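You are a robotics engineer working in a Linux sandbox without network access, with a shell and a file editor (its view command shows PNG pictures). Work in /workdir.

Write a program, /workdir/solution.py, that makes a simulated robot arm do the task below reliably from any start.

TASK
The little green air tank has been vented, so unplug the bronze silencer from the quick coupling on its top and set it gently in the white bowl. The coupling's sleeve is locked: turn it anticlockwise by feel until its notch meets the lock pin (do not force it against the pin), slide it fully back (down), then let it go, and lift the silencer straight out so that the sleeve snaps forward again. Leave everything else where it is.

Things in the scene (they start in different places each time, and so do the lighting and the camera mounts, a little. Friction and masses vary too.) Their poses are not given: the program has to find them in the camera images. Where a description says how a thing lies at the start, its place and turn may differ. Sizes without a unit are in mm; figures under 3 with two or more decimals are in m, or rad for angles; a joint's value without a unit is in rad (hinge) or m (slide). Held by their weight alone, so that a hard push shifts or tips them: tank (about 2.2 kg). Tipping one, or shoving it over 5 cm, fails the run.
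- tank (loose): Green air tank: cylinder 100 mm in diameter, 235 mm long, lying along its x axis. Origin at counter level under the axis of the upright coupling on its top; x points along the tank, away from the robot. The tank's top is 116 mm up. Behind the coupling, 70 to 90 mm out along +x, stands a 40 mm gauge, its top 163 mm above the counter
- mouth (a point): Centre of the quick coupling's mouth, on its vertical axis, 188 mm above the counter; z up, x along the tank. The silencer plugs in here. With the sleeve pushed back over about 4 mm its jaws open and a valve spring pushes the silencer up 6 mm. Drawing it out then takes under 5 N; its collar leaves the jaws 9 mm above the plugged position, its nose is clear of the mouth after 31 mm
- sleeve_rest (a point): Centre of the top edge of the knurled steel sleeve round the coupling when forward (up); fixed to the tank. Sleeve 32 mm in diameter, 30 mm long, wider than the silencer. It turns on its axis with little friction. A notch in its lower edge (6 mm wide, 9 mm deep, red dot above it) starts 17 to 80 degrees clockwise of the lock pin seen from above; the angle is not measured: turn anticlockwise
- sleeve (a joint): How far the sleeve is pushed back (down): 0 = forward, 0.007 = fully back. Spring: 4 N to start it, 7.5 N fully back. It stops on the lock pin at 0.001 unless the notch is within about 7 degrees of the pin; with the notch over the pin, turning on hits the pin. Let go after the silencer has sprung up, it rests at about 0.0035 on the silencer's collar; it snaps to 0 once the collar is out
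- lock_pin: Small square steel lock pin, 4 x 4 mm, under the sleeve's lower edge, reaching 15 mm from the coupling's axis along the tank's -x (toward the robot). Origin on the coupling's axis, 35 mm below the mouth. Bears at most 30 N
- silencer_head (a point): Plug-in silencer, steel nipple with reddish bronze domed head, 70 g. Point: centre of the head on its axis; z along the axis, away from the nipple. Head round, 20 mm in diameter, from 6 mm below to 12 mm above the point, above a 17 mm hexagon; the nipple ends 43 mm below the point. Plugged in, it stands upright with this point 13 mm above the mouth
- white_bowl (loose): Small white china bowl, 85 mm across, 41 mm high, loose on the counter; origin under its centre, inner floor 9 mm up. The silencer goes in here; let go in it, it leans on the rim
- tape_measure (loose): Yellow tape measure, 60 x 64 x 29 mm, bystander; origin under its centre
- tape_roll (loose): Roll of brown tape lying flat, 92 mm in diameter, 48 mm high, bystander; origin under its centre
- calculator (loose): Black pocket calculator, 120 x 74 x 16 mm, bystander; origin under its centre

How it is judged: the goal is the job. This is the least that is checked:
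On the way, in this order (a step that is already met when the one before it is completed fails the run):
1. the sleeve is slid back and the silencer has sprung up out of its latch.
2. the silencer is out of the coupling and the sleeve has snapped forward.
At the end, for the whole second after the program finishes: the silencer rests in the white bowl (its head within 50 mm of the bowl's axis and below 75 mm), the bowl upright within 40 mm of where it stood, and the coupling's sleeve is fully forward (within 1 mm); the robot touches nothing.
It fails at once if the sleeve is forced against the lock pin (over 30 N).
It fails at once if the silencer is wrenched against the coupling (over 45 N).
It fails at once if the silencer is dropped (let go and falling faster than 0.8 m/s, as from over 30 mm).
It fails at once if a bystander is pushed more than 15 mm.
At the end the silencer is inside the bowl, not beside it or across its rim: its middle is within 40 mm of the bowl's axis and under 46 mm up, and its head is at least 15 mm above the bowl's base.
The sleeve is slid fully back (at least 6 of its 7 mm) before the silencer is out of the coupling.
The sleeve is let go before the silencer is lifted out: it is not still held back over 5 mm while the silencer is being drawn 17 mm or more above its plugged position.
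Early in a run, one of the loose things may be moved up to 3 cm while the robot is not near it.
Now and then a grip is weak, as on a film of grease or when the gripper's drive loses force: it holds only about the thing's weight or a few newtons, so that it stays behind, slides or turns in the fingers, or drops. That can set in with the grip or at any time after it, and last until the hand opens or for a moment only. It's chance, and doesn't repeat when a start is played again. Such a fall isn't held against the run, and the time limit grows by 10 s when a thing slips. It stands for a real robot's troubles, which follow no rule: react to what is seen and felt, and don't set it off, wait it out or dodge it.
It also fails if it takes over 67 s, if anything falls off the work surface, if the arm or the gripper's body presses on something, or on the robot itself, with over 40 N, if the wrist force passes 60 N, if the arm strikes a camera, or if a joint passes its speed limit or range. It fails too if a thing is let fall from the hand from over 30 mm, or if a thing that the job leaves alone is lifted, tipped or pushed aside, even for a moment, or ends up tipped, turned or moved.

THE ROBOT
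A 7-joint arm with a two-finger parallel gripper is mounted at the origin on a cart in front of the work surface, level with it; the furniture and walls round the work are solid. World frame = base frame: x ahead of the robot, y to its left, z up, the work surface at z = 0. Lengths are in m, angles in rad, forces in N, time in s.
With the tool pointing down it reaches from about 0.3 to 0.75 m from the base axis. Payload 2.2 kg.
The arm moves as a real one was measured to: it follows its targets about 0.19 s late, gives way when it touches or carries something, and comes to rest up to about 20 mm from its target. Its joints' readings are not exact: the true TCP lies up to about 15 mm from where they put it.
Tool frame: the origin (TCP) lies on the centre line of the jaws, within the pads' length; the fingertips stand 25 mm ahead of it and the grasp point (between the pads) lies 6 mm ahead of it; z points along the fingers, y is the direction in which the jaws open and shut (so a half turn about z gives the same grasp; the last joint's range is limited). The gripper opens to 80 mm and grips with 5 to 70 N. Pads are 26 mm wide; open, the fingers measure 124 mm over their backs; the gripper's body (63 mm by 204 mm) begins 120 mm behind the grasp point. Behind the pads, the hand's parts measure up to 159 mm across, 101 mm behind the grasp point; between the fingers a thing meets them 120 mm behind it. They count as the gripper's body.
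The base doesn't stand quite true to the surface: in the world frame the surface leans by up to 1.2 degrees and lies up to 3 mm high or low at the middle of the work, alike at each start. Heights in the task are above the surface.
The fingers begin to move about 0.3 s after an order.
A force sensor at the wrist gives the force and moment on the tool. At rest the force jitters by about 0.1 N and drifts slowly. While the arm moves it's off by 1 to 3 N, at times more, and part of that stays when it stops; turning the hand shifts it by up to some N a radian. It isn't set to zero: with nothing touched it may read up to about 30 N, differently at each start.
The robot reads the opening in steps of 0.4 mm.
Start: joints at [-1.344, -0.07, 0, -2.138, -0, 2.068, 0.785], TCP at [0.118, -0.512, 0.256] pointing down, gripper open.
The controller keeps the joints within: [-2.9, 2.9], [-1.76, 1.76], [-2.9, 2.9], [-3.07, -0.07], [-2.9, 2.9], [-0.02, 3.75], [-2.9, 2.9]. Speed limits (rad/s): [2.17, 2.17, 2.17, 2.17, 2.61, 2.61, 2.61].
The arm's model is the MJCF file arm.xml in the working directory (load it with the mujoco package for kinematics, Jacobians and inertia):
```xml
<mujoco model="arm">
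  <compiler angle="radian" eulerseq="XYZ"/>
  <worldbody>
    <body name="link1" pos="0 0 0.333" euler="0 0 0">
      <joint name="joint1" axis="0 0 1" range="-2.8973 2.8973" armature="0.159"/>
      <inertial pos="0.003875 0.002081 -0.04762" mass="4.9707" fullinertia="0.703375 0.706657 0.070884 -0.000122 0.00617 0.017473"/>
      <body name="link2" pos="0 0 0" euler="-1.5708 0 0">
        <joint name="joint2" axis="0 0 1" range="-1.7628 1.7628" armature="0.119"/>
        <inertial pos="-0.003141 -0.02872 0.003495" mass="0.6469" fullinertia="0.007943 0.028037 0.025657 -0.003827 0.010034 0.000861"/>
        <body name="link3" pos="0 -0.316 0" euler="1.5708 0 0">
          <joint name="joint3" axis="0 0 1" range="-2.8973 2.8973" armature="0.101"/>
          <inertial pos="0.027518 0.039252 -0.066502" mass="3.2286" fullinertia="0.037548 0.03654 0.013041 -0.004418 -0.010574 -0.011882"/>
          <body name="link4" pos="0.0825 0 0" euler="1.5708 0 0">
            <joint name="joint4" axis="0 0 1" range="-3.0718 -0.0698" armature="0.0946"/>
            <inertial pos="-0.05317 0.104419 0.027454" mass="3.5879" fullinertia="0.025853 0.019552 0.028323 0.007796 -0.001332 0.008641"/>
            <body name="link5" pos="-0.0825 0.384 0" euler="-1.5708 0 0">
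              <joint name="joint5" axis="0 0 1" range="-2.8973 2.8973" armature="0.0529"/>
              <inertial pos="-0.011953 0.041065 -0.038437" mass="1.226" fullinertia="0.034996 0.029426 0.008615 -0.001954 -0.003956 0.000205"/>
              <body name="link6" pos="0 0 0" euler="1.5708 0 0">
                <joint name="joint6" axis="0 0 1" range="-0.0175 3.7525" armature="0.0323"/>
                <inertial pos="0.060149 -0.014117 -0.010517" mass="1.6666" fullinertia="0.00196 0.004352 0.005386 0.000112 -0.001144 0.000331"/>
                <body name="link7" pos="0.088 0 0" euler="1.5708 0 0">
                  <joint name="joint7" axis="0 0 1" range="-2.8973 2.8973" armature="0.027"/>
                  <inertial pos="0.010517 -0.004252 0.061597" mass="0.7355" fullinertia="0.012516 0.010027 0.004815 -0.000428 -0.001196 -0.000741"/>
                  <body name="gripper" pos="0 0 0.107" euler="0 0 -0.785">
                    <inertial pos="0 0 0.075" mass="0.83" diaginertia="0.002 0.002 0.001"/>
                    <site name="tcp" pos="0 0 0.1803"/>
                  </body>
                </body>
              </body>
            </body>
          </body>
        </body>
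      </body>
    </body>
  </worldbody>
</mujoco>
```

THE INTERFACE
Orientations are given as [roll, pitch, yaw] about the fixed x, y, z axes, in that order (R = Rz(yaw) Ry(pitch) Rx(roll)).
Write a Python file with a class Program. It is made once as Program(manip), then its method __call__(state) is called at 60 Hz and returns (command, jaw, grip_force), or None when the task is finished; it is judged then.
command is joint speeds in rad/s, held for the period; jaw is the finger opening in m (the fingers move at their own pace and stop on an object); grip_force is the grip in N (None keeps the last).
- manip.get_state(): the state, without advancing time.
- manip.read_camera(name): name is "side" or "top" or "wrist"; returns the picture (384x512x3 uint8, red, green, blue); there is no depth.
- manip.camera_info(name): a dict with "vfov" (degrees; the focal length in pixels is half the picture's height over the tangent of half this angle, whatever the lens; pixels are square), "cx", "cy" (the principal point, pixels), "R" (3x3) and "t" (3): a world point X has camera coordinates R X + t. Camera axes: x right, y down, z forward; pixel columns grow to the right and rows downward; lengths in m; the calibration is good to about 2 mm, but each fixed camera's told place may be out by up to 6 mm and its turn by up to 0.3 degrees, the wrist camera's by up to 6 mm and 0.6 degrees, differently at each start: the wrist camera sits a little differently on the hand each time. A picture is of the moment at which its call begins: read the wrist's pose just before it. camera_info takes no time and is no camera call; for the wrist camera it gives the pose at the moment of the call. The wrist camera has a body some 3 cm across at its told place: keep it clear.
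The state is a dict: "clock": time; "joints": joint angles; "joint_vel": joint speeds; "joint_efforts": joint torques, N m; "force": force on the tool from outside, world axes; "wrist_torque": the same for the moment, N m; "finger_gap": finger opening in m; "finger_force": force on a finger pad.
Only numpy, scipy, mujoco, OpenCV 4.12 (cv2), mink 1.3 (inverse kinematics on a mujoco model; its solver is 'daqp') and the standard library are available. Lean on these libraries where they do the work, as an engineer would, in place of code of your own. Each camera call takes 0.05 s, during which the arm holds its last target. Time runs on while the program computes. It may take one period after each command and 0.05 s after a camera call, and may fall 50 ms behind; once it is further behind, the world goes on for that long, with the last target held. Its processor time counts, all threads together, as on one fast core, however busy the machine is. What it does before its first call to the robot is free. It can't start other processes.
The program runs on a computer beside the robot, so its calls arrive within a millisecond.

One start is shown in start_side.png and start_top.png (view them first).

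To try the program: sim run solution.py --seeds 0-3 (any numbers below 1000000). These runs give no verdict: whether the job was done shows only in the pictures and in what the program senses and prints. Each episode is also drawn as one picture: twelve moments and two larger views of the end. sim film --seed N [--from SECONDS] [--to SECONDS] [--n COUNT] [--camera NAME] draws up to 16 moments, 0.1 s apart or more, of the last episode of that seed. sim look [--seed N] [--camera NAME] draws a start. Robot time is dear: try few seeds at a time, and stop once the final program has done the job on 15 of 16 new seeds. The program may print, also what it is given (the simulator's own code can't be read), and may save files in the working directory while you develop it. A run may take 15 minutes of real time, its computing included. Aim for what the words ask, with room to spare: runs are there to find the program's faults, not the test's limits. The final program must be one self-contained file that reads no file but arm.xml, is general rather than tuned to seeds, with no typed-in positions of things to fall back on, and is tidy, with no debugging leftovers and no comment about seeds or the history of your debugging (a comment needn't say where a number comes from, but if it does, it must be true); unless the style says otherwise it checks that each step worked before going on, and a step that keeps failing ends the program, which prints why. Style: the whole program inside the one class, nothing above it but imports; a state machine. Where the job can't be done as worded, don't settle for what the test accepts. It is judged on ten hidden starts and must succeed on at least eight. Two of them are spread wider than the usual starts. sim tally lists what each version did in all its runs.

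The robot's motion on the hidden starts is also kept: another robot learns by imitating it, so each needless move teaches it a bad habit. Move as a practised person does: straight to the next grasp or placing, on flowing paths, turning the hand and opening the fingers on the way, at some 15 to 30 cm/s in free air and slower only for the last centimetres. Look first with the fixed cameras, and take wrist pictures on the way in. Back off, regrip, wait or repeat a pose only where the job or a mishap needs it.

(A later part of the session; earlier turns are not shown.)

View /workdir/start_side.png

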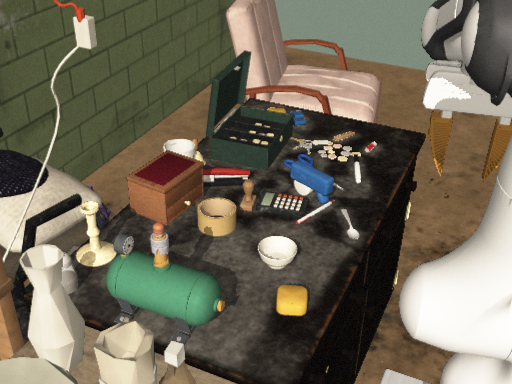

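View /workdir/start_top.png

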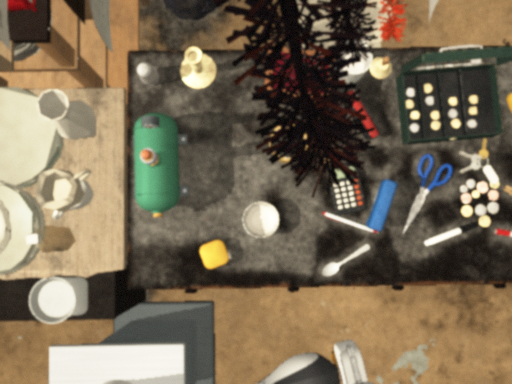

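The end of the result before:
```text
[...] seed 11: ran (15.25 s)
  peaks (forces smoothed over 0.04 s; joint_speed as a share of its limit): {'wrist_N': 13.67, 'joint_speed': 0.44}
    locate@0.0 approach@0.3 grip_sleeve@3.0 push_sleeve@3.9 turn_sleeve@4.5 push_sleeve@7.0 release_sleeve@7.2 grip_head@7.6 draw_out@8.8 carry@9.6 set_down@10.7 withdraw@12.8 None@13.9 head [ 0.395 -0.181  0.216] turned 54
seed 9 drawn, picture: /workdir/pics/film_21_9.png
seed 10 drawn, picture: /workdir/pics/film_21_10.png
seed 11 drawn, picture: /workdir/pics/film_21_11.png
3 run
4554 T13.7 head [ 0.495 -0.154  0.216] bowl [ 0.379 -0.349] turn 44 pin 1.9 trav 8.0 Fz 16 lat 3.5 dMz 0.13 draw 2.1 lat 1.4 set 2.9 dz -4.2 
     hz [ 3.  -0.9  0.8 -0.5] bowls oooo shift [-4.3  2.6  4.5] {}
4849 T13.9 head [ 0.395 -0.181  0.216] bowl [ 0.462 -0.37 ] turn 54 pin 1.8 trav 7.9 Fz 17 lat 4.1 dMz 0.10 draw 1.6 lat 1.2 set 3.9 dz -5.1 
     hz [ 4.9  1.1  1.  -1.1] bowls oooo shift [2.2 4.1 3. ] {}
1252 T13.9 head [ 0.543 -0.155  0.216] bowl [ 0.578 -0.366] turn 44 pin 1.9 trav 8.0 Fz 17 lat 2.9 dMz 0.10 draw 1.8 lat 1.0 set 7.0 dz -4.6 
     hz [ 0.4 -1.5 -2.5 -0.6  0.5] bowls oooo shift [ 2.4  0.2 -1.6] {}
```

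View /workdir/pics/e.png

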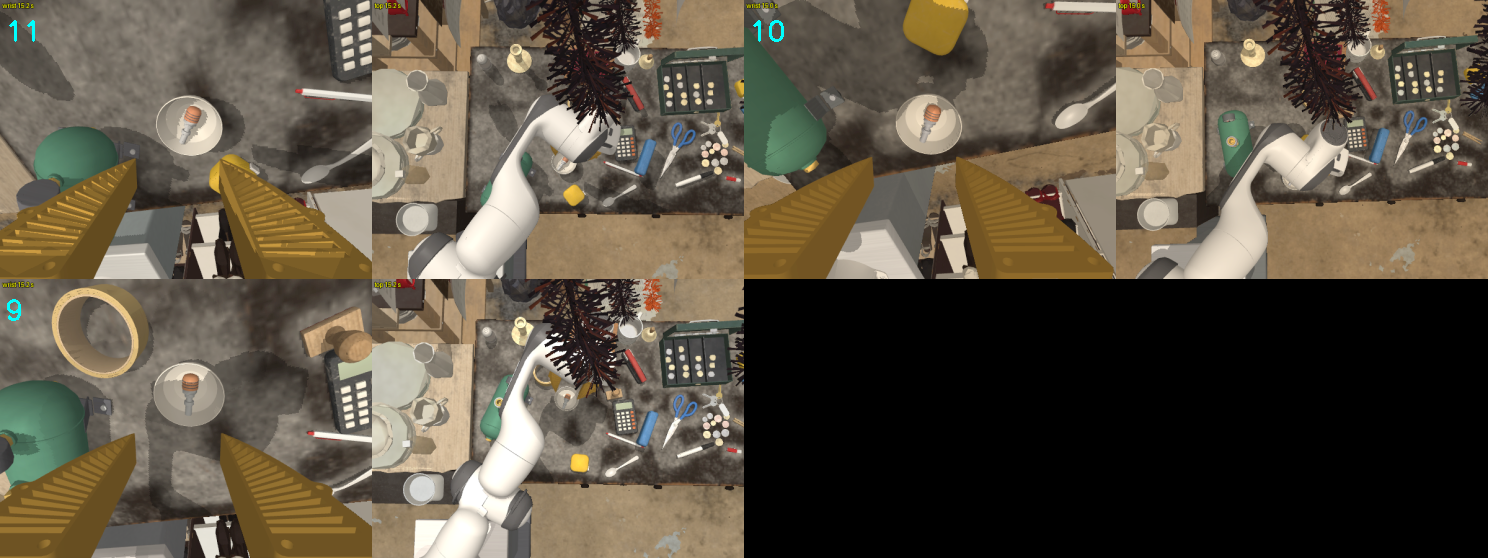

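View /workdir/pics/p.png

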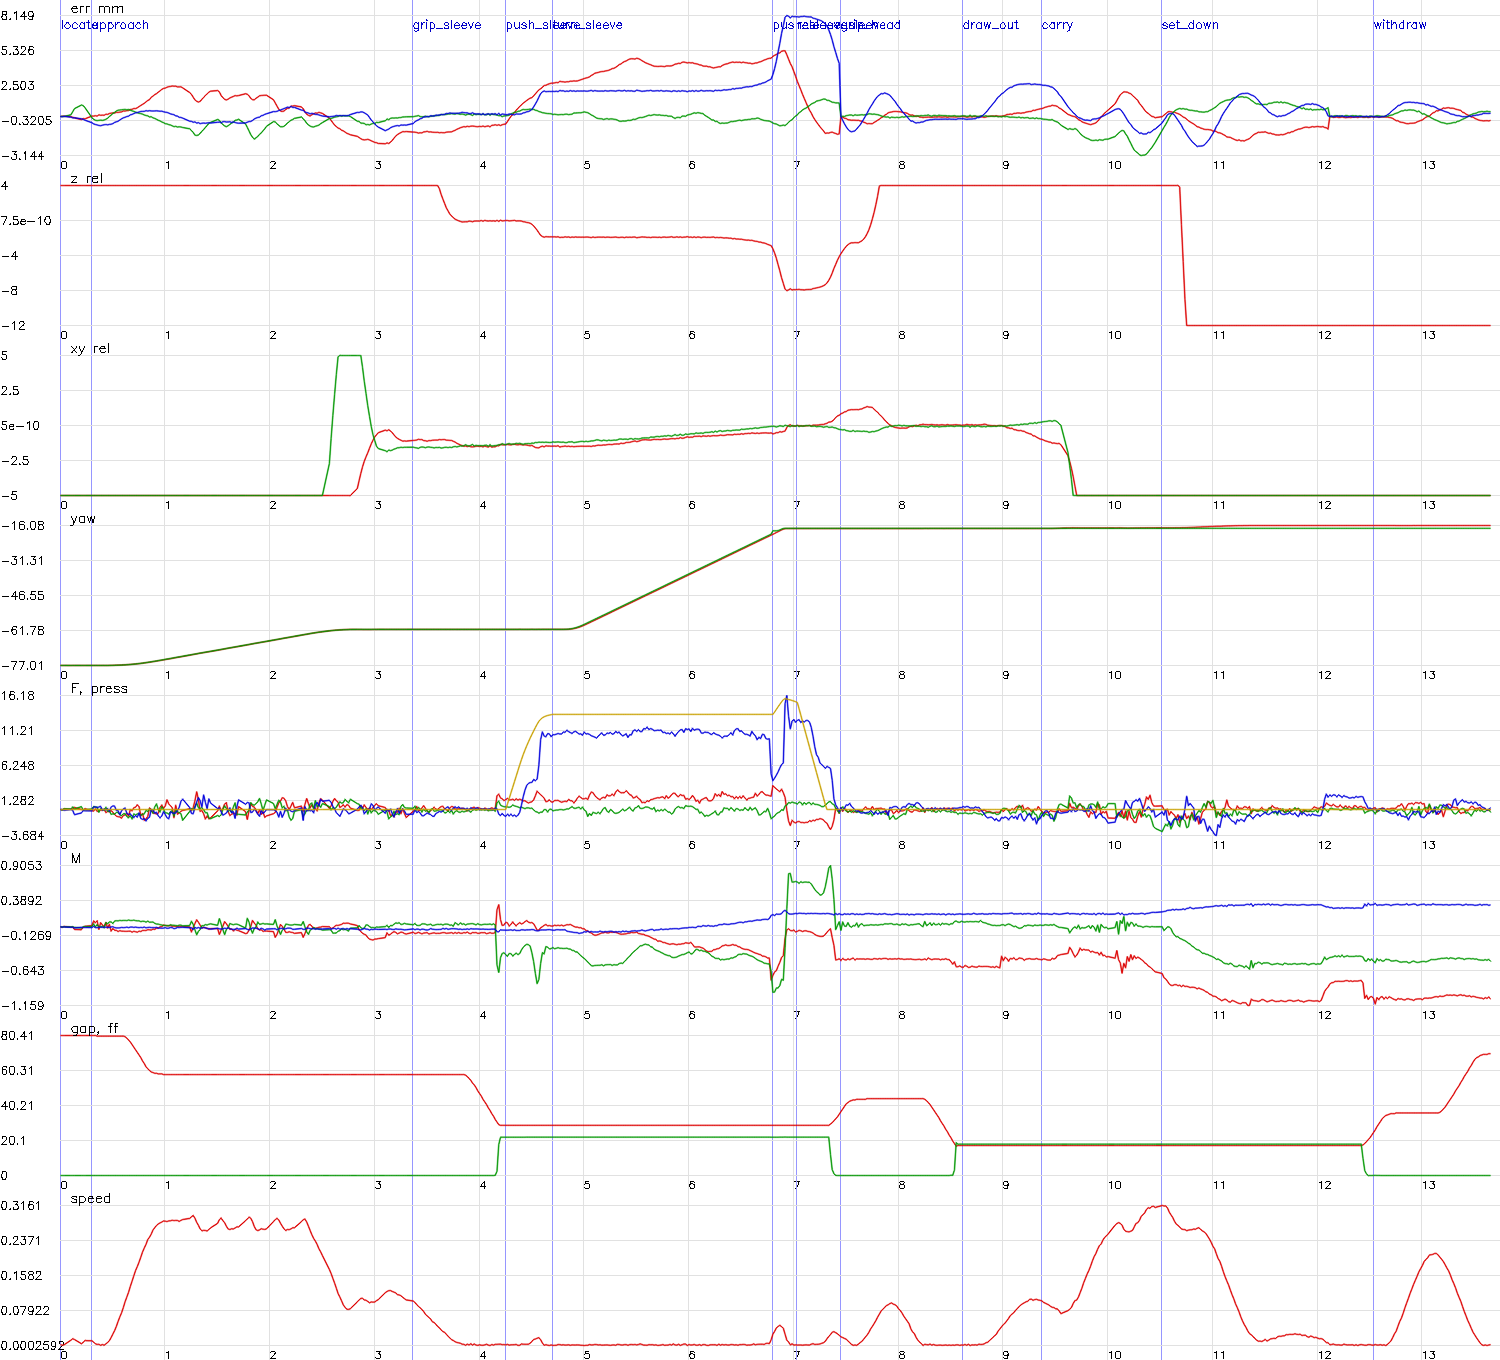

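```bash
cd /workdir; sim film --seed 10 --from 12.3 --to 13.4 --n 12 --camera wrist; cp $(ls -t pics/* | head -1) pics/a.png
```

View /workdir/pics/a.png

```text
picture: /workdir/pics/part_0_10.png
```

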